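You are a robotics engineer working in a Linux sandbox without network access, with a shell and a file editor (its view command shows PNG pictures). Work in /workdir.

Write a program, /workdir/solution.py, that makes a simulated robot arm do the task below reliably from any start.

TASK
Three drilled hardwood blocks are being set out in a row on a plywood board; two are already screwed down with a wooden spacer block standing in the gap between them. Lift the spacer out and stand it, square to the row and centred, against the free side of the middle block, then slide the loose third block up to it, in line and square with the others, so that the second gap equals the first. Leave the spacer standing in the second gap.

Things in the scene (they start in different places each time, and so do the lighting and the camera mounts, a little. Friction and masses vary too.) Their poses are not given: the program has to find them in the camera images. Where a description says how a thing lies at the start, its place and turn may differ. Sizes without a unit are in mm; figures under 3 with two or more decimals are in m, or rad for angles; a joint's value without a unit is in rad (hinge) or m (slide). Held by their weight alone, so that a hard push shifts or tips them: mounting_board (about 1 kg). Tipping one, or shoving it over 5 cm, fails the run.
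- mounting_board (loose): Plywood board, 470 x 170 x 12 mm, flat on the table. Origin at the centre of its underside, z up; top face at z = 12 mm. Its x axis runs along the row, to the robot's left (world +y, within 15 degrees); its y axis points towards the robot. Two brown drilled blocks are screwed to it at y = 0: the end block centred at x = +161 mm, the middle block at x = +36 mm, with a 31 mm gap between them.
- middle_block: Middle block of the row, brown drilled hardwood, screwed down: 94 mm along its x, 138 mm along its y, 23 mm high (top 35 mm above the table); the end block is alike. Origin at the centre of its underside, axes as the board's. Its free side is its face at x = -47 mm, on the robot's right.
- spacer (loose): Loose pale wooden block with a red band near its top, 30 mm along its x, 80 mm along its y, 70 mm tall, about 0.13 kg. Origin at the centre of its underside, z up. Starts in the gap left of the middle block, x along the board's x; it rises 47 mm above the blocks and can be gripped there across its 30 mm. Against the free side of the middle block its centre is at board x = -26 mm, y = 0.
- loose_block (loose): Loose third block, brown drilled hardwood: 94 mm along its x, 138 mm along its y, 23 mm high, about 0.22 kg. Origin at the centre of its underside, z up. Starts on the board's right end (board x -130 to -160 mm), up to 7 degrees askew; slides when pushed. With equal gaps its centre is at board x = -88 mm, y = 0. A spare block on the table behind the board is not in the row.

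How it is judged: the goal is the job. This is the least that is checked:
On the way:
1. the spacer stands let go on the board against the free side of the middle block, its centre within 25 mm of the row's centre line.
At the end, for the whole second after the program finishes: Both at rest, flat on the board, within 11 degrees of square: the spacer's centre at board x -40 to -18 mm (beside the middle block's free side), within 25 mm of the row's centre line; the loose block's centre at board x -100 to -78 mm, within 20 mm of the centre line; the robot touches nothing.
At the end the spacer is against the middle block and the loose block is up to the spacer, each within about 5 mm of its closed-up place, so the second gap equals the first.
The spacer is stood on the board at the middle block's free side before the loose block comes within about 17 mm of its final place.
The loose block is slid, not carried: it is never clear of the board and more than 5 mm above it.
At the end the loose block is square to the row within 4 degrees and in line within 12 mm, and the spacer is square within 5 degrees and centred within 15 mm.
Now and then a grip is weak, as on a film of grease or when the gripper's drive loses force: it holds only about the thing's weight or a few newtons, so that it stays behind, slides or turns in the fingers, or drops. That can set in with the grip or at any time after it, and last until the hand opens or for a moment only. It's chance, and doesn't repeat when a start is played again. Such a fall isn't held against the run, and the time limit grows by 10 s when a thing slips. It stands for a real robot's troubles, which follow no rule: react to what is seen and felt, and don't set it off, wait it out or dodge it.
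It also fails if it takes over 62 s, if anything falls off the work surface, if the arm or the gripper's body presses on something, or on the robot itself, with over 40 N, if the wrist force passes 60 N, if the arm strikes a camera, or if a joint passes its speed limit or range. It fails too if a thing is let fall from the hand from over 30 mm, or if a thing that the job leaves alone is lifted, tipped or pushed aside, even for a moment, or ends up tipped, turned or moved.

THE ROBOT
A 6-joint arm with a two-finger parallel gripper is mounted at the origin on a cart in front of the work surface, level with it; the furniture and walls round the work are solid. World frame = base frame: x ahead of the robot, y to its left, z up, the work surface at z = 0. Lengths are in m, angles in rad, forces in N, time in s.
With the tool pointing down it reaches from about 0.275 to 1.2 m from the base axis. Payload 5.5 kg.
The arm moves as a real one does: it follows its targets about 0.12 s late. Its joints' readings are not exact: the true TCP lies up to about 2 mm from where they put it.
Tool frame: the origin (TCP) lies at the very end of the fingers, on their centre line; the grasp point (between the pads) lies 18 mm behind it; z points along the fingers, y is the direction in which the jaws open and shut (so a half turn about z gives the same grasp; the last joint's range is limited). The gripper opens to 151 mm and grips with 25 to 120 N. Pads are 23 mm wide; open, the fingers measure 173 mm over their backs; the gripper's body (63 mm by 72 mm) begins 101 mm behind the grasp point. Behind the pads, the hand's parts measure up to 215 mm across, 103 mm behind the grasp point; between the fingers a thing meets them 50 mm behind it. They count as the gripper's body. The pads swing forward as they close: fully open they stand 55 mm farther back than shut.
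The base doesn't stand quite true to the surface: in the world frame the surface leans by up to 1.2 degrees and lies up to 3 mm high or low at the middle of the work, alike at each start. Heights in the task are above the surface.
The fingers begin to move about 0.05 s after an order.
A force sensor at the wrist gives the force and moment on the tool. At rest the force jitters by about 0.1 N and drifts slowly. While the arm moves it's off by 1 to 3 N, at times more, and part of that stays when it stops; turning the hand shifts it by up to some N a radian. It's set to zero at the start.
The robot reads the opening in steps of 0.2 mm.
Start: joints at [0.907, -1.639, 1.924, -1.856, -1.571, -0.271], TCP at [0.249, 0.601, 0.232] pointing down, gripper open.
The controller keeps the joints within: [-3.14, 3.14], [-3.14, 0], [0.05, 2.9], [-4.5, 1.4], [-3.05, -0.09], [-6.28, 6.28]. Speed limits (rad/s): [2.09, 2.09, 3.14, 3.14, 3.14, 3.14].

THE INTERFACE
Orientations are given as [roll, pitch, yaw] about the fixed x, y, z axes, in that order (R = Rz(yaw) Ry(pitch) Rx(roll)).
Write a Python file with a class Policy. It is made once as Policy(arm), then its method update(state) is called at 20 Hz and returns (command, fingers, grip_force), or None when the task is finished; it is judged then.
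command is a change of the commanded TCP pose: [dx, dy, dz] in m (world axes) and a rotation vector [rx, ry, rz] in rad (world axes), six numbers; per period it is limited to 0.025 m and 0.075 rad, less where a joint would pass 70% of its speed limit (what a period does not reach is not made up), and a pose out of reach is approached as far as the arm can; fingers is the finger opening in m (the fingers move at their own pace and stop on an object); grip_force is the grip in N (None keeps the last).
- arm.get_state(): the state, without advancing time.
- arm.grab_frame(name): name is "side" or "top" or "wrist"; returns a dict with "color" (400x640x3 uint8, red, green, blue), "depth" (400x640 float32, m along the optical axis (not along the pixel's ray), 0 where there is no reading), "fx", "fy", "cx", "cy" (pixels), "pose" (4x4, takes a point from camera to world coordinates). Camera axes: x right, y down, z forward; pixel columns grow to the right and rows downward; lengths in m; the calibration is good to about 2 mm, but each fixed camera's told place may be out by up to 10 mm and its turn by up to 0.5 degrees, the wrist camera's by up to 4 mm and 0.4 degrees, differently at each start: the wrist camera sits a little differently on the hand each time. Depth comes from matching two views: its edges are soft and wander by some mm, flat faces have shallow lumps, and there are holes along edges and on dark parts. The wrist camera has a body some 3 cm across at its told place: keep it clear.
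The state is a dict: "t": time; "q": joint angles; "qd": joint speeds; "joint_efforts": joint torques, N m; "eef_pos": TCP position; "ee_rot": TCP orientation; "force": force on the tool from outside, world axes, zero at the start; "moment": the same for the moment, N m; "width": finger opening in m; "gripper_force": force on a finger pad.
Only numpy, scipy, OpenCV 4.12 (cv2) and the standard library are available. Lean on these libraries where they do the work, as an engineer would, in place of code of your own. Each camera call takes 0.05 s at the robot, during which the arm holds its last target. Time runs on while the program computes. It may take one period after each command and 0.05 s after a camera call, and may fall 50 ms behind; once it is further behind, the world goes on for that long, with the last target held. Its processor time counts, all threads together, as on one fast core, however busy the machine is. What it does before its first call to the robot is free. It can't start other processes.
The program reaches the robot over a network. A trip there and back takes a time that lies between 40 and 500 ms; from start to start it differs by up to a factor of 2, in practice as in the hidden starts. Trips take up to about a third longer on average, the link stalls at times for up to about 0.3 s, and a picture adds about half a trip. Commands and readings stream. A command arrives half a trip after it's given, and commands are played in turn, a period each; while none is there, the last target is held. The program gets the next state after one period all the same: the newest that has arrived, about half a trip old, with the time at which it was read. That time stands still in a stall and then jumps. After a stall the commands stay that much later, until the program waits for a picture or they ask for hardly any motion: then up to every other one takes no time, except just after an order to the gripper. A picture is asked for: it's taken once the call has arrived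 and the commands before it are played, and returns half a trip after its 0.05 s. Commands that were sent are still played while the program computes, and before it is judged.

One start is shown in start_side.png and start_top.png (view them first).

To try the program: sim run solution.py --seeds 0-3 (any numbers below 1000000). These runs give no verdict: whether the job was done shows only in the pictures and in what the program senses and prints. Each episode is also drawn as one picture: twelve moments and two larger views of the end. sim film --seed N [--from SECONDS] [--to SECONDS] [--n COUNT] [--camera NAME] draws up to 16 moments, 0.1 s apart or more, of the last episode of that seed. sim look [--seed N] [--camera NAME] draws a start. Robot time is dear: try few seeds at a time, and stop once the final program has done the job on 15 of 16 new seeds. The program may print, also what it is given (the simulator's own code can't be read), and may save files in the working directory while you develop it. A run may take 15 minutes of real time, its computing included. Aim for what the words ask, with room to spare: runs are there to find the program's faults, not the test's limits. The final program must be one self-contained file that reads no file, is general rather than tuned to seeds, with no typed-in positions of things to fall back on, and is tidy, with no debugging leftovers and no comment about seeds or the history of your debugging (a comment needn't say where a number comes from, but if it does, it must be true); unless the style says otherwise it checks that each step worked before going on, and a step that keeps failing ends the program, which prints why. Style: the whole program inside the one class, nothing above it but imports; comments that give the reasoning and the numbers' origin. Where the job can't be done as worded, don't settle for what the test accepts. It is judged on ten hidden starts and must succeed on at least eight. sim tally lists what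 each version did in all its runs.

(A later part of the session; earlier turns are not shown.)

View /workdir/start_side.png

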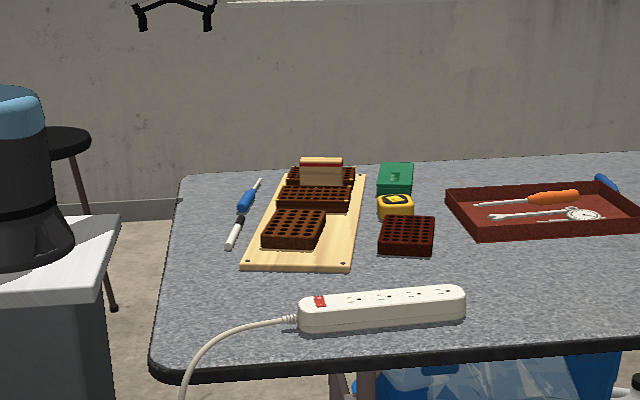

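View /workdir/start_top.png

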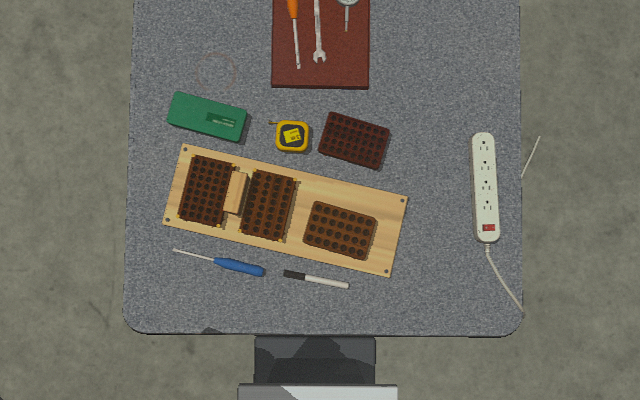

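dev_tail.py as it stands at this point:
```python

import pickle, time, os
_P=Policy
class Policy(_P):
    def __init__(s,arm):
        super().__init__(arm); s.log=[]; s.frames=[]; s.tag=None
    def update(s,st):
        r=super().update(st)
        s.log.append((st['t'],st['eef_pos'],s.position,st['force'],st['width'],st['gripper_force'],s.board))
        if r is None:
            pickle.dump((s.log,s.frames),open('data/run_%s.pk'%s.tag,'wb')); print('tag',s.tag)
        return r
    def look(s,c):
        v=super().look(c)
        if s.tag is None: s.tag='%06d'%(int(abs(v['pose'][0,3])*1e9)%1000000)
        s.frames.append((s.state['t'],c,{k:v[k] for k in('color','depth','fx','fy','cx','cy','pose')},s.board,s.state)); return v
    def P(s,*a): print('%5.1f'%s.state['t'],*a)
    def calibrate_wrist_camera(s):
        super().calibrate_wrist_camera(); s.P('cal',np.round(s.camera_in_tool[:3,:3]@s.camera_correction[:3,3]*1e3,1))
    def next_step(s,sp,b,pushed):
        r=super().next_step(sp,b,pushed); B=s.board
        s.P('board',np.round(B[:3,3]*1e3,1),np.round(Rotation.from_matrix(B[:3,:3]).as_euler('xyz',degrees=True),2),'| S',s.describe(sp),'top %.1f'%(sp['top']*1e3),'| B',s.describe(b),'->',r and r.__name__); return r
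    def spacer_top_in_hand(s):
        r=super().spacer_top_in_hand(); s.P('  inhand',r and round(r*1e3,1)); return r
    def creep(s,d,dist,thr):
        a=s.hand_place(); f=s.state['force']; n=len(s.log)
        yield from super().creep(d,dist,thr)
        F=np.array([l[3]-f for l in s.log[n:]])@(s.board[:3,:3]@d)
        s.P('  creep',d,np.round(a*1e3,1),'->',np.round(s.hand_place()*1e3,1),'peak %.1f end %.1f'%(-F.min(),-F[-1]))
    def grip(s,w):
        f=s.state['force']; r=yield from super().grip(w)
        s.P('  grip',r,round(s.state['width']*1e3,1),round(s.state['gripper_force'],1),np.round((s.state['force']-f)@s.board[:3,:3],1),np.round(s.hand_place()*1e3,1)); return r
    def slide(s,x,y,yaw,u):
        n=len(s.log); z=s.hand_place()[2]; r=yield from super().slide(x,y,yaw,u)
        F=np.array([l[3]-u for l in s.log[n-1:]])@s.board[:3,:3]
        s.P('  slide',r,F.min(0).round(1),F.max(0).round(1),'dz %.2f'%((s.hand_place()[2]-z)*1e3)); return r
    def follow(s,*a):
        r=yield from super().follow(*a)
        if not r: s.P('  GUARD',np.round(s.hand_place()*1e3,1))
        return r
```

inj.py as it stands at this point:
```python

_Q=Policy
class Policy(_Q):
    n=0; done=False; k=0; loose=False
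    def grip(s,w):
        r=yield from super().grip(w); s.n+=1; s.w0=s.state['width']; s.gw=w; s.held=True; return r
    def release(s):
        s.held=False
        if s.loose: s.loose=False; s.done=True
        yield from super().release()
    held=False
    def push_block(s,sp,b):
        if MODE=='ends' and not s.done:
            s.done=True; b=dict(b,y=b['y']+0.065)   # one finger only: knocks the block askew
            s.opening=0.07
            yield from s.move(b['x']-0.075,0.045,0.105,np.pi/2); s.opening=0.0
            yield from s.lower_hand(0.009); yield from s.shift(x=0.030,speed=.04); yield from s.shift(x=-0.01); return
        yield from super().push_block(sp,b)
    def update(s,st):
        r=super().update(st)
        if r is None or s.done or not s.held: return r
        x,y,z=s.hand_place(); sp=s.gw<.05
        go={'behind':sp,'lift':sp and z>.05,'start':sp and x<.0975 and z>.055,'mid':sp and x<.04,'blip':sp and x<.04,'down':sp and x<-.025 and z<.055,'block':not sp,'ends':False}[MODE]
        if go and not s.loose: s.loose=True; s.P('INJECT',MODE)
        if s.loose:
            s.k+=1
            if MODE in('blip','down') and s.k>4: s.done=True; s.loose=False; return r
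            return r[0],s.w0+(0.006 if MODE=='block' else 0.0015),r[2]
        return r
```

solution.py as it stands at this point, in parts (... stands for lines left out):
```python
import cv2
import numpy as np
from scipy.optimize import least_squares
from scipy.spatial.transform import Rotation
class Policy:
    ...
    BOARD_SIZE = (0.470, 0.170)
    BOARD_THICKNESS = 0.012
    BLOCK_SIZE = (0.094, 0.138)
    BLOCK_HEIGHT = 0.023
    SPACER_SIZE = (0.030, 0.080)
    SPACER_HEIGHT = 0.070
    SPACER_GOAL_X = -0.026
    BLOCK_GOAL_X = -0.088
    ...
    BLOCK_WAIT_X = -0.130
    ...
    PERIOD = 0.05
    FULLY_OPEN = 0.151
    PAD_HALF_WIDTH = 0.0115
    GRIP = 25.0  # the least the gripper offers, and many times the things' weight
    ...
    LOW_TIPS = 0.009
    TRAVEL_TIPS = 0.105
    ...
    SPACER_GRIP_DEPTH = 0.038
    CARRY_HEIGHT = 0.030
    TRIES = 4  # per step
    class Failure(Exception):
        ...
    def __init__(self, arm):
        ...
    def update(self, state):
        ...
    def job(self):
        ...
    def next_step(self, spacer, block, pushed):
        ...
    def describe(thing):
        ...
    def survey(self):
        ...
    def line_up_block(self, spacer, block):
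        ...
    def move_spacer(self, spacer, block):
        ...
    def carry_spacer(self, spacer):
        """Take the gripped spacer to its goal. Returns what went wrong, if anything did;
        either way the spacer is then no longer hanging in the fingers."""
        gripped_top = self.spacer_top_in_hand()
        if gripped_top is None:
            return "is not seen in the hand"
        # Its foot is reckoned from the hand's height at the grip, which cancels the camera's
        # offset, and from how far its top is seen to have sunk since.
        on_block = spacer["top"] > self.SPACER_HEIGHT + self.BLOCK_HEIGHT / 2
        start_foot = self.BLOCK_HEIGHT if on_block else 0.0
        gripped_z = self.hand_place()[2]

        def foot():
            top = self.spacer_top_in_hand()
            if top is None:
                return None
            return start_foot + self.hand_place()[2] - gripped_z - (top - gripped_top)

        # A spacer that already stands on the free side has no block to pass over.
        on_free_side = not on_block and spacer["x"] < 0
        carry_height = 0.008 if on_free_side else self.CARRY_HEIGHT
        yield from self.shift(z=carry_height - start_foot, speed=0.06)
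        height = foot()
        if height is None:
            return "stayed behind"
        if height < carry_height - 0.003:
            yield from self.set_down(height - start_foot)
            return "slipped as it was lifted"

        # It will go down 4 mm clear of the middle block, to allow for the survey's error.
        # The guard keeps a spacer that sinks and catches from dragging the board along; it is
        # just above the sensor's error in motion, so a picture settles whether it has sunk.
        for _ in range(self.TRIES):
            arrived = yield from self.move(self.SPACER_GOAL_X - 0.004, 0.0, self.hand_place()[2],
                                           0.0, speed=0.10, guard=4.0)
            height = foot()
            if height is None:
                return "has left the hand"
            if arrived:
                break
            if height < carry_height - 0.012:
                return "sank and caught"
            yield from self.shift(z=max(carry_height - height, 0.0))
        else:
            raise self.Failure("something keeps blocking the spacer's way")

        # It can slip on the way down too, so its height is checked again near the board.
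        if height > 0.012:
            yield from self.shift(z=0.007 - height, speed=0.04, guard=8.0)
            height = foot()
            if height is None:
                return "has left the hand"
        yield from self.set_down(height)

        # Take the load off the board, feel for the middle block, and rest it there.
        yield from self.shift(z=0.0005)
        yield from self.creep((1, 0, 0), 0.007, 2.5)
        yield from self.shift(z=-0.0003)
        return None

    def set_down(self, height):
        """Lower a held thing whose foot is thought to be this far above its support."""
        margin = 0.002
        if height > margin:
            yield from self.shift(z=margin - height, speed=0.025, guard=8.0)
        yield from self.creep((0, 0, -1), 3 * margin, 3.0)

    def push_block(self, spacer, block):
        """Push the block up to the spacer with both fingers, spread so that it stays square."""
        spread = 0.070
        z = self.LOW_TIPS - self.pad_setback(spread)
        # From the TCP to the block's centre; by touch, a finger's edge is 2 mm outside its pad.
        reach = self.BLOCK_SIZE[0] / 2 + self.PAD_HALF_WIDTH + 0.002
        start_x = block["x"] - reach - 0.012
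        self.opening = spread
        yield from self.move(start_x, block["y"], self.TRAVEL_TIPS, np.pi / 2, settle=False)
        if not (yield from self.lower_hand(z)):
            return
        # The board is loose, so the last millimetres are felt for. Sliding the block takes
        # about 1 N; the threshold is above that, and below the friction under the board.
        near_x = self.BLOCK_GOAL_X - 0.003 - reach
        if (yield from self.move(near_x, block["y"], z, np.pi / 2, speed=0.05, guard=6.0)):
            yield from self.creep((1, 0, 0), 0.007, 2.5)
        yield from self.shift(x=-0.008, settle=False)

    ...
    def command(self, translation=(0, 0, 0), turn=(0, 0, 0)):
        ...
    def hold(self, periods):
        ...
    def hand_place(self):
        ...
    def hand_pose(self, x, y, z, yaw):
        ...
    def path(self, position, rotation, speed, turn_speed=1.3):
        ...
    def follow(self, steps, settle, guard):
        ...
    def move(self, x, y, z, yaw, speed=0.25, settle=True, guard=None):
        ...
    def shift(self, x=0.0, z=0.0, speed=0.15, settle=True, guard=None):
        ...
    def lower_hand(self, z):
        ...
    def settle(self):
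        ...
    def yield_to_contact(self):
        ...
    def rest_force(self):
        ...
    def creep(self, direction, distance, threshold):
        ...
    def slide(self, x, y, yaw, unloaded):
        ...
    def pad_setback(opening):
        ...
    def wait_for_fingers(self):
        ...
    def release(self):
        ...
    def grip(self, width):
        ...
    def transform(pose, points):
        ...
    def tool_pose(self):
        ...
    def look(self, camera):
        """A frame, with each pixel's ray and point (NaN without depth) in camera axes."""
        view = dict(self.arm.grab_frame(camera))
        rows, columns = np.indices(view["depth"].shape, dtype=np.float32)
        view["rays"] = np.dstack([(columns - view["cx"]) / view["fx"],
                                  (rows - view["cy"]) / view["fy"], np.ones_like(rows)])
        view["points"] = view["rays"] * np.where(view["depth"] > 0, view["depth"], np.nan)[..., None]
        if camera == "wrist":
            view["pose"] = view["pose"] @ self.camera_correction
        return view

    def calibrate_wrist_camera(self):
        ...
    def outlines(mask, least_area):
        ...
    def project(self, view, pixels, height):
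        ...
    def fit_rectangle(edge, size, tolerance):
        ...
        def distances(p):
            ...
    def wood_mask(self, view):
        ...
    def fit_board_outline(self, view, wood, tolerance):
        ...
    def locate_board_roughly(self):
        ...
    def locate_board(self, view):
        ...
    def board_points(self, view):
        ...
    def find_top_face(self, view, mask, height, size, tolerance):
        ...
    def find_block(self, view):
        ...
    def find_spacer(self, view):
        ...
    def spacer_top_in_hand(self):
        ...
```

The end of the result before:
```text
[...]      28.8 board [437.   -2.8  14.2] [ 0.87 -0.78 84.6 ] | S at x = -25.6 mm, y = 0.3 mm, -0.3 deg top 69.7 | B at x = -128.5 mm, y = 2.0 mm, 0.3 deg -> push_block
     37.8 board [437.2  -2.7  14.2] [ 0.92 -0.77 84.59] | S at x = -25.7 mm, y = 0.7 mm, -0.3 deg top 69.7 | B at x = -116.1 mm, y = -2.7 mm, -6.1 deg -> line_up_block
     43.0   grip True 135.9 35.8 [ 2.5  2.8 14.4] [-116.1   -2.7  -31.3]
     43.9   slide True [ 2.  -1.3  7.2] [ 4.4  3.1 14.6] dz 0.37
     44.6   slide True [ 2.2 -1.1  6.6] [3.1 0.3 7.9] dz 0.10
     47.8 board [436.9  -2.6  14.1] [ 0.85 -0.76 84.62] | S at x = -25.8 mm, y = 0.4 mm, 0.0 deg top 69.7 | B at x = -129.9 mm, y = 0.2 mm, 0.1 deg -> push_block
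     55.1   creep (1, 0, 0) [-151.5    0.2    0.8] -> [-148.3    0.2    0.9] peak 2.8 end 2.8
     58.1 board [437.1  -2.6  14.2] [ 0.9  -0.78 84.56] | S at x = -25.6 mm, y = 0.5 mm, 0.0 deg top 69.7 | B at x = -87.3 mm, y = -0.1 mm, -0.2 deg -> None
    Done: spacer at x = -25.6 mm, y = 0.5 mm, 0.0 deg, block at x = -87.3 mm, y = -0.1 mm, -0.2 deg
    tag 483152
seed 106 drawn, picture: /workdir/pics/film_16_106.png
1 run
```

```bash
cd /workdir; cat > ed.py <<'E'
s=open('solution.py').read()
def rep(a,b):
    global s
    assert s.count(a)==1,(s.count(a),a); s=s.replace(a,b)
def between(a,b,new):
    global s
    i=s.index(a); j=s.index(b,i); s=s[:i]+new+s[j:]
between('        # It can slip on the way down too','        # Take the load off','''        if not (yield from self.set_down(foot, height)):
            return "has left the hand"

''')
rep("yield from self.set_down(height - start_foot)","yield from self.set_down(foot, height, support=start_foot)")
between('    def set_down','    def push_block','''    def set_down(self, foot, height, support=0.0):
        """Lower the held spacer from this height onto its support; foot() measures it anew.
        Returns False if it is no longer seen in the hand.

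        It can slip on the way down too and land early, so all of the way is felt for:
        briskly to 2 mm above the support, then gently."""
        for _ in range(self.TRIES):
            if height - support < 0.0035:
                break
            yield from self.creep((0, 0, -1), height - support - 0.0035, 5.0, lead=0.002)
            height = foot()
            if height is None:
                return False
        if height - support > 0.0007:
            yield from self.creep((0, 0, -1), height - support + 0.003, 3.0)
        return True

''')
rep("briskly to 2 mm above","briskly to about 3 mm above")
rep("if height - support < 0.0035:","if height - support < 0.005:")
rep("height - support - 0.0035, 5.0","height - support - 0.003, 5.0")
between('    def creep','    def slide','''    def creep(self, direction, distance, threshold, lead=0.0006):
        """Feel along a board direction until something pushes back, at most this far.

        The arm is stiff (45 N/mm, measured on the board) and readings come late, so the
        command is never more than lead ahead of the last reading. That bounds the force
        however slow the link is."""
        direction = self.board[:3, :3] @ direction
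        unloaded = yield from self.rest_force()
        start, deadline = self.position, self.state["t"] + 6.0
        while (self.state["eef_pos"] - start) @ direction < distance:
            if (unloaded - self.state["force"]) @ direction > threshold:
                break
            if self.state["t"] > deadline:
                break
            ahead = (self.position - self.state["eef_pos"]) @ direction
            yield self.command(direction * np.clip(lead - ahead, 0.0, lead / 3))
        yield from self.yield_to_contact()

''')
rep("by touch, a finger's edge is 2 mm outside its pad.","by touch, a finger is 1 to 2 mm wider than its pad\n        # on each side.")
open('solution.py','w').write(s)
E
python3 ed.py
sed -i 's/def creep(s,d,dist,thr):/def creep(s,d,dist,thr,**k):/; s/super().creep(d,dist,thr)/super().creep(d,dist,thr,**k)/' dev_tail.py
sed -i "s/'ends':False}/'ends':False,'gap':sp and s.tops>=2}/; s/^    held=False/    held=False; tops=0\n    def spacer_top_in_hand(s):\n        s.tops+=1; return super().spacer_top_in_hand()\n    def follow(s,*a):\n        if MODE=='gap' and s.tops==2 and not s.done and s.k==0: yield from s.hold(5)\n        return (yield from super().follow(*a))/" inj.py
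for p in down:105 gap:107 block:12; do m=${p%:*}; (cat solution.py dev_tail.py inj.py; echo "MODE='$m'") > dev_$m.py; sim run dev_$m.py --seeds ${p#*:} > out_$m.txt 2>&1; echo "=== $m"; cut -c1-190 out_$m.txt; done
```

```text
=== down
seed 105: ran (44.69 s)
  peaks (forces smoothed over 0.04 s; joint_speed as a share of its limit): {'wrist_N': 8.91, 'joint_speed': 0.48}
  printed:
      0.0 cal [-1.3 -2.3  0.4]
      2.6 board [527.3  79.   13.6] [ 0.87 -0.6  90.35] | S at x = 97.2 mm, y = -8.0 mm, -0.0 deg top 69.8 | B at x = -140.3 mm, y = -3.6 mm, 3.6 deg -> line_up_block
      7.1   grip True 93.9 27.7 [0.  2.3 7.8] [-140.3   -3.6   -6.5]
      7.8   slide True [-2.5 -1.1  2.6] [0.1 2.2 7.9] dz 0.12
      8.4   slide True [-1.5 -0.8  2.5] [0.1 0.3 4.1] dz 0.01
     10.6 board [527.1  79.   13.7] [ 0.77 -0.69 90.33] | S at x = 97.4 mm, y = -7.7 mm, 0.5 deg top 69.6 | B at x = -128.9 mm, y = -0.4 mm, -0.1 deg -> move_spacer
     15.4   grip True 29.8 7.1 [-0.9 -0.4  0.6] [98.9 -8.3 32. ]
     15.4   inhand -38.2
     16.6   inhand -8.2
    The spacer slipped as it was lifted; looking again.
     18.6 board [527.1  78.8  13.7] [ 0.8  -0.67 90.4 ] | S at x = 97.6 mm, y = -7.7 mm, 0.3 deg top 69.6 | B at x = -129.2 mm, y = -0.3 mm, -0.4 deg -> move_spacer
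     23.2   grip True 29.4 25.4 [-1.3  0.3  2.6] [99.1 -8.7 32. ]
     23.2   inhand -38.1
     24.6   inhand -38.1
     26.6   inhand -38.1
     27.6 INJECT down
     28.1   creep (0, 0, -1) [-30.   0.  62.] -> [-30.    0.   55.1] peak 21.4 end 0.0
     28.1   inhand -16.1
     28.9   creep (0, 0, -1) [-30.    0.   55.1] -> [-30.    0.1  54.3] peak 4.2 end 4.2
     30.8   creep (1, 0, 0) [-30.    0.1  54.8] -> [-26.1   0.2  54.7] peak 3.4 end 3.4
     32.6 board [526.9  78.9  13.8] [ 0.82 -0.67 90.36] | S at x = -26.0 mm, y = 0.4 mm, 0.5 deg top 69.9 | B at x = -129.1 mm, y = -0.3 mm, -0.1 deg -> push_block
     40.2   creep (1, 0, 0) [-151.5   -0.3    0.8] -> [-147.8   -0.2    0.8] peak 3.4 end 3.4
     43.2 board [527.2  79.2  13.8] [ 0.77 -0.7  90.44] | S at x = -25.9 mm, y = 0.9 mm, 0.1 deg top 69.8 | B at x = -87.9 mm, y = 0.5 mm, 0.0 deg -> None
    Done: spacer at x = -25.9 mm, y = 0.9 mm, 0.1 deg, block at x = -87.9 mm, y = 0.5 mm, 0.0 deg
    tag 486966
seed 105 drawn, picture: /workdir/pics/film_17_105.png
1 run
=== gap
seed 107: ran (49.19 s, 0.07 s of it while the program computed)
  peaks (forces smoothed over 0.04 s; joint_speed as a share of its limit): {'wrist_N': 9.46, 'joint_speed': 0.49}
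  printed:
      0.0 cal [-0.6  0.2 -0.9]
      2.8 board [467.7  10.3  13.8] [ 0.8  -0.68 80.94] | S at x = 96.8 mm, y = 3.2 mm, 0.3 deg top 69.6 | B at x = -144.2 mm, y = -1.3 mm, -3.2 deg -> line_up_block
      7.3   grip True 93.9 27.5 [-0.1  2.6  8.3] [-144.2   -1.3   -6.5]
      8.1   slide True [-2.4 -0.8  2. ] [0.5 2.8 8.3] dz 0.14
      8.7   slide True [-2.  -0.5  2. ] [-0.   0.1  3.3] dz 0.01
     11.0 board [467.6  10.3  13.9] [ 0.8  -0.73 80.91] | S at x = 97.3 mm, y = 2.8 mm, 0.2 deg top 69.4 | B at x = -128.4 mm, y = 0.0 mm, 0.4 deg -> move_spacer
     15.7   grip True 29.4 25.2 [-2.4  1.2  3.5] [98.6  2.4 31.2]
     15.7   inhand -38.0
     16.9   inhand -37.9
     16.9 INJECT gap
     18.1   GUARD [94.1  2.3 61.2]
     18.1   inhand -11.5
    The spacer sank and caught; looking again.
     20.1 board [466.9   3.8  13.7] [ 0.76 -0.68 81.02] | S at x = 96.9 mm, y = 3.1 mm, 0.2 deg top 69.6 | B at x = -128.4 mm, y = -0.1 mm, -0.1 deg -> move_spacer
     24.6   grip True 29.4 25.3 [-2.8  1.6  4. ] [98.7  3.  31.4]
     24.6   inhand -37.9
     25.8   inhand -37.9
     27.9   inhand -38.0
     32.3   creep (0, 0, -1) [-30.    0.   61.4] -> [-30.    0.1  34.3] peak 0.8 end 0.4
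     32.3   inhand -37.9
     33.7   creep (0, 0, -1) [-30.    0.1  34.3] -> [-30.    0.1  32. ] peak 4.0 end 4.0
     35.5   creep (1, 0, 0) [-30.    0.1  32.5] -> [-26.3   0.2  32.5] peak 3.4 end 3.4
     37.6 board [466.8   4.   13.7] [ 0.86 -0.69 80.98] | S at x = -25.7 mm, y = 0.6 mm, -0.1 deg top 69.8 | B at x = -128.5 mm, y = -0.1 mm, 0.3 deg -> push_block
     44.7   creep (1, 0, 0) [-1.515e+02 -1.000e-01  8.000e-01] -> [-148.3   -0.     0.8] peak 2.5 end 2.5
     47.6 board [467.    4.1  13.9] [ 0.84 -0.72 81.08] | S at x = -25.8 mm, y = 1.0 mm, -1.0 deg top 69.6 | B at x = -87.3 mm, y = 0.5 mm, -0.2 deg -> None
    Done: spacer at x = -25.8 mm, y = 1.0 mm, -1.0 deg, block at x = -87.3 mm, y = 0.5 mm, -0.2 deg
    tag 486085
seed 107 drawn, picture: /workdir/pics/film_18_107.png
1 run
=== block
seed 12: ran (50.71 s, 0.07 s of it while the program computed)
  peaks (forces smoothed over 0.04 s; joint_speed as a share of its limit): {'wrist_N': 7.89, 'joint_speed': 0.49}
  printed:
      0.0 cal [-1.9  1.4  2.7]
      2.9 board [461.4  -3.   13.7] [ 1.01 -0.61 80.49] | S at x = 97.0 mm, y = -6.9 mm, -0.5 deg top 69.8 | B at x = -149.2 mm, y = -13.2 mm, 89.9 deg -> line_up_block
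      7.9   grip True 93.9 30.6 [ 0.4 -0.3  3.1] [-149.2  -13.2   -6.5]
      7.9 INJECT block
      8.9   slide True [-0.6 -0.9 -0.6] [0.5 0.4 3.4] dz -0.03
     11.5   slide True [-1.1 -1.  -1. ] [1.2 0.5 1.6] dz -0.11
     13.8 board [461.5  -3.1  13.8] [ 1.01 -0.68 80.51] | S at x = 97.2 mm, y = -6.8 mm, 0.2 deg top 69.5 | B at x = -131.0 mm, y = 14.4 mm, 9.6 deg -> line_up_block
     18.1   grip True 93.9 28.1 [0.1 1.7 6.7] [-131.    14.4   -6.5]
     18.8   slide True [-0.4  1.1  3.7] [0.4 2.6 7.4] dz 0.17
     19.6   slide True [-0.2 -0.8  0.5] [0.8 1.8 5.5] dz 0.08
     21.8 board [461.4  -3.1  13.9] [ 1.04 -0.67 80.46] | S at x = 97.2 mm, y = -7.1 mm, 0.1 deg top 69.6 | B at x = -128.6 mm, y = 0.3 mm, 0.0 deg -> move_spacer
     26.3   grip True 29.4 25.1 [-0.5  0.3  2.4] [98.6 -7.1 31.5]
     26.3   inhand -38.1
     27.5   inhand -38.0
     29.5   inhand -38.1
     33.8   creep (0, 0, -1) [-30.    0.   61.5] -> [-30.    0.1  34.5] peak 0.5 end -0.3
     33.8   inhand -38.0
     35.1   creep (0, 0, -1) [-30.    0.1  34.5] -> [-29.9   0.2  32.1] peak 7.8 end 7.8
     37.2   creep (1, 0, 0) [-29.9   0.2  32.6] -> [-26.    0.3  32.6] peak 2.6 end 2.6
     39.2 board [461.5  -2.9  13.9] [ 1.03 -0.64 80.53] | S at x = -26.1 mm, y = 0.9 mm, 0.2 deg top 69.7 | B at x = -128.5 mm, y = 0.9 mm, -0.1 deg -> push_block
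     46.2   creep (1, 0, 0) [-151.5    0.9    0.8] -> [-148.1    0.9    0.9] peak 2.9 end 2.9
     49.2 board [461.4  -2.6  13.9] [ 1.02 -0.67 80.47] | S at x = -25.9 mm, y = 0.8 mm, 0.8 deg top 69.6 | B at x = -87.7 mm, y = 0.4 mm, 0.2 deg -> None
    Done: spacer at x = -25.9 mm, y = 0.8 mm, 0.8 deg, block at x = -87.7 mm, y = 0.4 mm, 0.2 deg
    tag 483297
seed 12 drawn, picture: /workdir/pics/film_19_12.png
1 run
```

```bash
cd /workdir; sed -n 1,275p solution.py; awk 'length>100{print FILENAME": "FNR}' solution.py
```

```text
import cv2
import numpy as np
from scipy.optimize import least_squares
from scipy.spatial.transform import Rotation


class Policy:
    """Move the spacer to the middle block's free side and slide the loose block up to it.

    The job is a loop: survey the board with the wrist camera, do the first step that the
    picture shows to be missing, survey again. Each survey thus checks the step before it,
    and a step spoilt by a weak grip is done again from wherever things now stand.

    Motions are generators that yield one command per period. Places are given in the
    board frame: the task's board axes, with z = 0 on the board's top face. Units: m, rad, N.
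    """

    # Sizes and places from the task.
    BOARD_SIZE = (0.470, 0.170)
    BOARD_THICKNESS = 0.012
    BLOCK_SIZE = (0.094, 0.138)
    BLOCK_HEIGHT = 0.023
    SPACER_SIZE = (0.030, 0.080)
    SPACER_HEIGHT = 0.070
    SPACER_GOAL_X = -0.026
    BLOCK_GOAL_X = -0.088

    # The loose block waits at the near end of its stated start range. There its corners
    # (83 mm from its centre) clear the middle block as it turns, and the spacer has room.
    BLOCK_WAIT_X = -0.130

    # The hand and the loop, from the robot's description.
    PERIOD = 0.05
    FULLY_OPEN = 0.151
    PAD_HALF_WIDTH = 0.0115
    GRIP = 25.0  # the least the gripper offers, and many times the things' weight

    # Fingertip heights. The first leaves room for the camera's error both ways on a 23 mm
    # block; the second passes over a spacer even if that stands on a block (93 mm).
    LOW_TIPS = 0.009
    TRAVEL_TIPS = 0.105

    # The spacer is held deep: the tips just clear the blocks, and its centre of mass hangs
    # below the pads. It is carried just high enough to pass over the middle block.
    SPACER_GRIP_DEPTH = 0.038
    CARRY_HEIGHT = 0.030

    TRIES = 4  # per step

    class Failure(Exception):
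        """The job cannot go on; the message says why."""

    def __init__(self, arm):
        self.arm = arm
        self.state = None
        self.position = None  # commanded TCP position, world frame
        self.rotation = None  # commanded TCP orientation, world frame
        self.opening = self.FULLY_OPEN
        self.camera_correction = np.eye(4)  # told wrist camera frame to the calibrated one
        self.camera_in_tool = None
        self.board = None  # 4x4, board frame to world frame
        self.commands = self.job()

    def update(self, state):
        self.state = state
        try:
            return next(self.commands, None)
        except self.Failure as reason:
            print(f"Giving up at {state['t']:.1f} s: {reason}")
            return None

    # ------------------------------------------------------------------ the job

    def job(self):
        self.position = np.array(self.state["eef_pos"])
        self.rotation = Rotation.from_euler("xyz", self.state["ee_rot"])
        self.calibrate_wrist_camera()
        self.locate_board_roughly()

        tries = {}
        while True:
            spacer, block = yield from self.survey()
            step = self.next_step(spacer, block, pushed="push block" in tries)
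            if step is None:
                print(f"Done: spacer {self.describe(spacer)}, block {self.describe(block)}")
                return
            name = step.__name__.replace("_", " ")
            tries[name] = tries.get(name, 0) + 1
            if tries[name] > self.TRIES:
                raise self.Failure(f"'{name}' keeps failing: spacer {self.describe(spacer)}, "
                                   f"block {self.describe(block)}")
            yield from step(spacer, block)

    def next_step(self, spacer, block, pushed):
        """The first step still missing, or None.

        The limits are at most half of the task's. Once the block has been pushed they are
        half as wide again, so that the camera's noise cannot undo what was accepted."""
        slack = 1.5 if pushed else 1.0
        in_line = abs(block["y"]) < 0.004 * slack and abs(block["yaw"]) < np.radians(2 * slack)
        spacer_placed = (abs(spacer["x"] - self.SPACER_GOAL_X) < 0.002 * slack
                         and abs(spacer["y"]) < 0.006 * slack
                         and abs(spacer["yaw"]) < np.radians(2.5 * slack)
                         and abs(spacer["top"] - self.SPACER_HEIGHT) < 0.004)
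        if not spacer_placed:
            # The block goes first, since lying askew it can reach into the spacer's place.
            out_of_the_way = block["x"] < self.BLOCK_WAIT_X + 0.010
            return self.move_spacer if in_line and out_of_the_way else self.line_up_block
        if not in_line:
            return self.line_up_block
        if block["x"] < self.BLOCK_GOAL_X - 0.0025:
            return self.push_block
        return None

    @staticmethod
    def describe(thing):
        return (f"at x = {thing['x'] * 1e3:.1f} mm, y = {thing['y'] * 1e3:.1f} mm, "
                f"{np.degrees(thing['yaw']):.1f} deg")

    def survey(self):
        """Look at the whole board from above; return the spacer and the loose block."""
        if self.hand_place()[2] < self.TRAVEL_TIPS:
            yield from self.shift(z=self.TRAVEL_TIPS - self.hand_place()[2], speed=0.20,
                                  settle=False)
        self.opening = self.FULLY_OPEN
        # From here the camera looks straight down on the second gap, and the whole board
        # fits between the top of the picture and the open fingers.
        yield from self.move(self.SPACER_GOAL_X, 0.020, 0.190, 0.0, speed=0.35)
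        yield from self.wait_for_fingers()
        for _ in range(self.TRIES):
            view = self.look("wrist")
            if self.locate_board(view):
                spacer, block = self.find_spacer(view), self.find_block(view)
                if spacer and block:
                    return spacer, block
                missing = "the loose block" if spacer else "an upright spacer"
            else:
                missing = "the board"
            yield from self.hold(2)
        raise self.Failure(f"the wrist camera cannot find {missing}")

    def line_up_block(self, spacer, block):
        """Grip the loose block and slide it square onto the centre line, short of its goal."""
        # Its short way across suits the hand best, but a spacer standing next to it leaves
        # no room for a finger; then it is taken by its ends.
        by_ends = abs(spacer["x"] - block["x"]) < 0.115 and abs(block["yaw"]) < np.pi / 4
        width = self.BLOCK_SIZE[1] if by_ends else self.BLOCK_SIZE[0]
        square_yaw = np.pi / 2 if by_ends else 0.0
        yaw = square_yaw + block["yaw"]
        z = self.LOW_TIPS - self.pad_setback(width)

        self.opening = min(width + 0.020, self.FULLY_OPEN)
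        yield from self.move(block["x"], block["y"], self.TRAVEL_TIPS, yaw, settle=False)
        if not (yield from self.lower_hand(z)):
            return
        unloaded = yield from self.rest_force()
        if (yield from self.grip(width)):
            # Centre it before turning it, so that its corners stay over the board.
            for goal_yaw in (yaw, square_yaw):
                if not (yield from self.slide(self.BLOCK_WAIT_X, 0.0, goal_yaw, unloaded)):
                    break
        yield from self.release()

    def move_spacer(self, spacer, block):
        """Lift the spacer over the middle block and stand it against the free side."""
        # The gap holds the spacer square to within 1 deg, which is finer than its picture.
        yaw = spacer["yaw"] if abs(spacer["yaw"]) > np.radians(4) else 0.0
        self.opening = 0.060
        yield from self.move(spacer["x"], spacer["y"], spacer["top"] + 0.025, yaw)
        # A second look from close by, so that closing the hand does not shove the board.
        spacer = self.find_spacer(self.look("wrist")) or spacer
        yield from self.move(spacer["x"], spacer["y"], spacer["top"] + 0.020, yaw, settle=False)
        if not (yield from self.lower_hand(spacer["top"] - self.SPACER_GRIP_DEPTH)):
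            return
        if (yield from self.grip(self.SPACER_SIZE[0])):
            trouble = yield from self.carry_spacer(spacer)
            if trouble:
                print(f"The spacer {trouble}; looking again.")
        yield from self.release()

    def carry_spacer(self, spacer):
        """Take the gripped spacer to its goal. Returns what went wrong, if anything did;
        either way the spacer is then no longer hanging in the fingers."""
        gripped_top = self.spacer_top_in_hand()
        if gripped_top is None:
            return "is not seen in the hand"
        # Its foot is reckoned from the hand's height at the grip, which cancels the camera's
        # offset, and from how far its top is seen to have sunk since.
        on_block = spacer["top"] > self.SPACER_HEIGHT + self.BLOCK_HEIGHT / 2
        start_foot = self.BLOCK_HEIGHT if on_block else 0.0
        gripped_z = self.hand_place()[2]

        def foot():
            top = self.spacer_top_in_hand()
            if top is None:
                return None
            return start_foot + self.hand_place()[2] - gripped_z - (top - gripped_top)

        # A spacer that already stands on the free side has no block to pass over.
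        on_free_side = not on_block and spacer["x"] < 0
        carry_height = 0.008 if on_free_side else self.CARRY_HEIGHT
        yield from self.shift(z=carry_height - start_foot, speed=0.06)
        height = foot()
        if height is None:
            return "stayed behind"
        if height < carry_height - 0.003:
            yield from self.set_down(foot, height, support=start_foot)
            return "slipped as it was lifted"

        # It will go down 4 mm clear of the middle block, to allow for the survey's error.
        # The guard keeps a spacer that sinks and catches from dragging the board along; it is
        # just above the sensor's error in motion, so a picture settles whether it has sunk.
        for _ in range(self.TRIES):
            arrived = yield from self.move(self.SPACER_GOAL_X - 0.004, 0.0, self.hand_place()[2],
                                           0.0, speed=0.10, guard=4.0)
            height = foot()
            if height is None:
                return "has left the hand"
            if arrived:
                break
            if height < carry_height - 0.012:
                return "sank and caught"
            yield from self.shift(z=max(carry_height - height, 0.0))
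        else:
            raise self.Failure("something keeps blocking the spacer's way")

        if not (yield from self.set_down(foot, height)):
            return "has left the hand"

        # Take the load off the board, feel for the middle block, and rest it there.
        yield from self.shift(z=0.0005)
        yield from self.creep((1, 0, 0), 0.007, 2.5)
        yield from self.shift(z=-0.0003)
        return None

    def set_down(self, foot, height, support=0.0):
        """Lower the held spacer from this height onto its support; foot() measures it anew.
        Returns False if it is no longer seen in the hand.

        It can slip on the way down too and land early, so all of the way is felt for:
        briskly to about 3 mm above the support, then gently."""
        for _ in range(self.TRIES):
            if height - support < 0.005:
                break
            yield from self.creep((0, 0, -1), height - support - 0.003, 5.0, lead=0.002)
            height = foot()
            if height is None:
                return False
        if height - support > 0.0007:
            yield from self.creep((0, 0, -1), height - support + 0.003, 3.0)
        return True

    def push_block(self, spacer, block):
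        """Push the block up to the spacer with both fingers, spread so that it stays square."""
        spread = 0.070
        z = self.LOW_TIPS - self.pad_setback(spread)
        # From the TCP to the block's centre; by touch, a finger is 1 to 2 mm wider than its pad
        # on each side.
        reach = self.BLOCK_SIZE[0] / 2 + self.PAD_HALF_WIDTH + 0.002
        start_x = block["x"] - reach - 0.012
        self.opening = spread
        yield from self.move(start_x, block["y"], self.TRAVEL_TIPS, np.pi / 2, settle=False)
        if not (yield from self.lower_hand(z)):
            return
        # The board is loose, so the last millimetres are felt for. Sliding the block takes
        # about 1 N; the threshold is above that, and below the friction under the board.
        near_x = self.BLOCK_GOAL_X - 0.003 - reach
        if (yield from self.move(near_x, block["y"], z, np.pi / 2, speed=0.05, guard=6.0)):
            yield from self.creep((1, 0, 0), 0.007, 2.5)
        yield from self.shift(x=-0.008, settle=False)

    # ------------------------------------------------------------------ motion

    def command(self, translation=(0, 0, 0), turn=(0, 0, 0)):
        """One period's command; keeps count of the commanded pose."""
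solution.py: 454
```

```bash
cd /workdir; python3 - <<'E'
s=open('solution.py').read()
a='''        view["points"] = view["rays"] * np.where(view["depth"] > 0, view["depth"], np.nan)[..., None]
'''
assert a in s
s=s.replace(a,'''        depth = np.where(view["depth"] > 0, view["depth"], np.nan)
        view["points"] = view["rays"] * depth[..., None]
''')
open('solution.py','w').write(s)
E
sim run solution.py --seeds 5000-5007; sim run solution.py --seeds 5008-5015
```

```text
seed 5000: ran (42.72 s, 0.07 s of it while the program computed)
  peaks (forces smoothed over 0.04 s; joint_speed as a share of its limit): {'wrist_N': 8.53, 'joint_speed': 0.49}
  printed:
    Done: spacer at x = -25.6 mm, y = 1.2 mm, 0.0 deg, block at x = -87.3 mm, y = -1.3 mm, -0.4 deg
seed 5001: ran (41.72 s, 0.36 s of it while the program computed)
  peaks (forces smoothed over 0.04 s; joint_speed as a share of its limit): {'wrist_N': 8.74, 'joint_speed': 0.48}
  printed:
    Done: spacer at x = -25.8 mm, y = 1.0 mm, 0.2 deg, block at x = -87.8 mm, y = -0.6 mm, -0.1 deg
seed 5002: ran (41.93 s, 0.52 s of it while the program computed)
  peaks (forces smoothed over 0.04 s; joint_speed as a share of its limit): {'wrist_N': 8.15, 'joint_speed': 0.5}
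  printed:
    Done: spacer at x = -25.6 mm, y = 0.7 mm, -0.2 deg, block at x = -87.3 mm, y = -0.2 mm, 0.1 deg
seed 5003: ran (5.78 s, 0.91 s of it while the program computed)
  peaks (forces smoothed over 0.04 s; joint_speed as a share of its limit): {'wrist_N': 2.56, 'joint_speed': 0.37}
  printed:
    Giving up at 4.4 s: the wrist camera cannot find the board
seed 5004: ran (41.23 s, 0.57 s of it while the program computed)
  peaks (forces smoothed over 0.04 s; joint_speed as a share of its limit): {'wrist_N': 10.22, 'joint_speed': 0.48}
  printed:
    Done: spacer at x = -26.1 mm, y = 1.3 mm, -0.2 deg, block at x = -87.9 mm, y = 1.0 mm, 0.1 deg
seed 5005: ran (41.31 s, 0.17 s of it while the program computed)
  peaks (forces smoothed over 0.04 s; joint_speed as a share of its limit): {'wrist_N': 8.58, 'joint_speed': 0.48}
  printed:
    Done: spacer at x = -25.9 mm, y = 0.9 mm, -0.1 deg, block at x = -87.8 mm, y = -0.3 mm, 0.1 deg
seed 5006: ran (41.74 s, 0.18 s of it while the program computed)
  peaks (forces smoothed over 0.04 s; joint_speed as a share of its limit): {'wrist_N': 7.35, 'joint_speed': 0.49}
  printed:
    Done: spacer at x = -25.9 mm, y = 1.0 mm, -0.4 deg, block at x = -87.6 mm, y = 0.3 mm, 0.0 deg
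seed 5007: ran (38.18 s, 0.06 s of it while the program computed)
  peaks (forces smoothed over 0.04 s; joint_speed as a share of its limit): {'wrist_N': 8.79, 'joint_speed': 0.49}
  printed:
    Done: spacer at x = -25.9 mm, y = 0.4 mm, -0.6 deg, block at x = -87.2 mm, y = -0.3 mm, -0.2 deg
seed 5000 drawn, picture: /workdir/pics/film_27_5000.png
seed 5001 drawn, picture: /workdir/pics/film_27_5001.png
seed 5002 drawn, picture: /workdir/pics/film_27_5002.png
seed 5003 drawn, picture: /workdir/pics/film_27_5003.png
seed 5004 drawn, picture: /workdir/pics/film_27_5004.png
seed 5005 drawn, picture: /workdir/pics/film_27_5005.png
seed 5006 drawn, picture: /workdir/pics/film_27_5006.png
seed 5007 drawn, picture: /workdir/pics/film_27_5007.png
8 run
seed 5008: ran (48.17 s, 0.24 s of it while the program computed)
  peaks (forces smoothed over 0.04 s; joint_speed as a share of its limit): {'wrist_N': 6.91, 'joint_speed': 0.49}
  printed:
    The spacer slipped as it was lifted; looking again.
    Done: spacer at x = -25.9 mm, y = 0.9 mm, -0.1 deg, block at x = -87.4 mm, y = -0.6 mm, -0.1 deg
seed 5009: ran (44.23 s, 0.32 s of it while the program computed)
  peaks (forces smoothed over 0.04 s; joint_speed as a share of its limit): {'wrist_N': 9.29, 'joint_speed': 0.47}
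  printed:
    Done: spacer at x = -25.8 mm, y = 0.9 mm, -0.1 deg, block at x = -87.3 mm, y = -0.5 mm, 0.0 deg
seed 5010: ran (42.49 s, 0.07 s of it while the program computed)
  peaks (forces smoothed over 0.04 s; joint_speed as a share of its limit): {'wrist_N': 9.14, 'joint_speed': 0.49}
  printed:
    Done: spacer at x = -25.7 mm, y = 0.7 mm, -0.3 deg, block at x = -87.3 mm, y = -0.6 mm, -0.4 deg
seed 5011: ran (41.75 s, 0.05 s of it while the program computed)
  peaks (forces smoothed over 0.04 s; joint_speed as a share of its limit): {'wrist_N': 7.04, 'joint_speed': 0.5}
  printed:
    Done: spacer at x = -26.0 mm, y = 1.0 mm, -0.0 deg, block at x = -87.5 mm, y = -0.3 mm, -0.1 deg
seed 5012: ran (52.79 s, 0.05 s of it while the program computed)
  peaks (forces smoothed over 0.04 s; joint_speed as a share of its limit): {'wrist_N': 8.28, 'joint_speed': 0.49}
  printed:
    The spacer slipped as it was lifted; looking again.
    Done: spacer at x = -25.6 mm, y = 1.1 mm, -0.7 deg, block at x = -87.1 mm, y = 0.1 mm, -0.3 deg
seed 5013: ran (40.5 s, 0.12 s of it while the program computed)
  peaks (forces smoothed over 0.04 s; joint_speed as a share of its limit): {'wrist_N': 9.41, 'joint_speed': 0.48}
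  printed:
    Done: spacer at x = -25.8 mm, y = 1.0 mm, -0.3 deg, block at x = -87.4 mm, y = -0.7 mm, 0.0 deg
seed 5014: ran (43.65 s, 0.39 s of it while the program computed)
  peaks (forces smoothed over 0.04 s; joint_speed as a share of its limit): {'wrist_N': 7.76, 'joint_speed': 0.48}
  printed:
    Done: spacer at x = -26.0 mm, y = 1.0 mm, -0.5 deg, block at x = -87.6 mm, y = -1.2 mm, -0.2 deg
seed 5015: ran (43.02 s)
  peaks (forces smoothed over 0.04 s; joint_speed as a share of its limit): {'wrist_N': 9.86, 'joint_speed': 0.48}
  printed:
    Done: spacer at x = -25.7 mm, y = 1.3 mm, -0.2 deg, block at x = -87.4 mm, y = 0.7 mm, -0.1 deg
seed 5008 drawn, picture: /workdir/pics/film_35_5008.png
seed 5009 drawn, picture: /workdir/pics/film_35_5009.png
seed 5010 drawn, picture: /workdir/pics/film_35_5010.png
seed 5011 drawn, picture: /workdir/pics/film_35_5011.png
seed 5012 drawn, picture: /workdir/pics/film_35_5012.png
seed 5013 drawn, picture: /workdir/pics/film_35_5013.png
seed 5014 drawn, picture: /workdir/pics/film_35_5014.png
seed 5015 drawn, picture: /workdir/pics/film_35_5015.png
8 run
```

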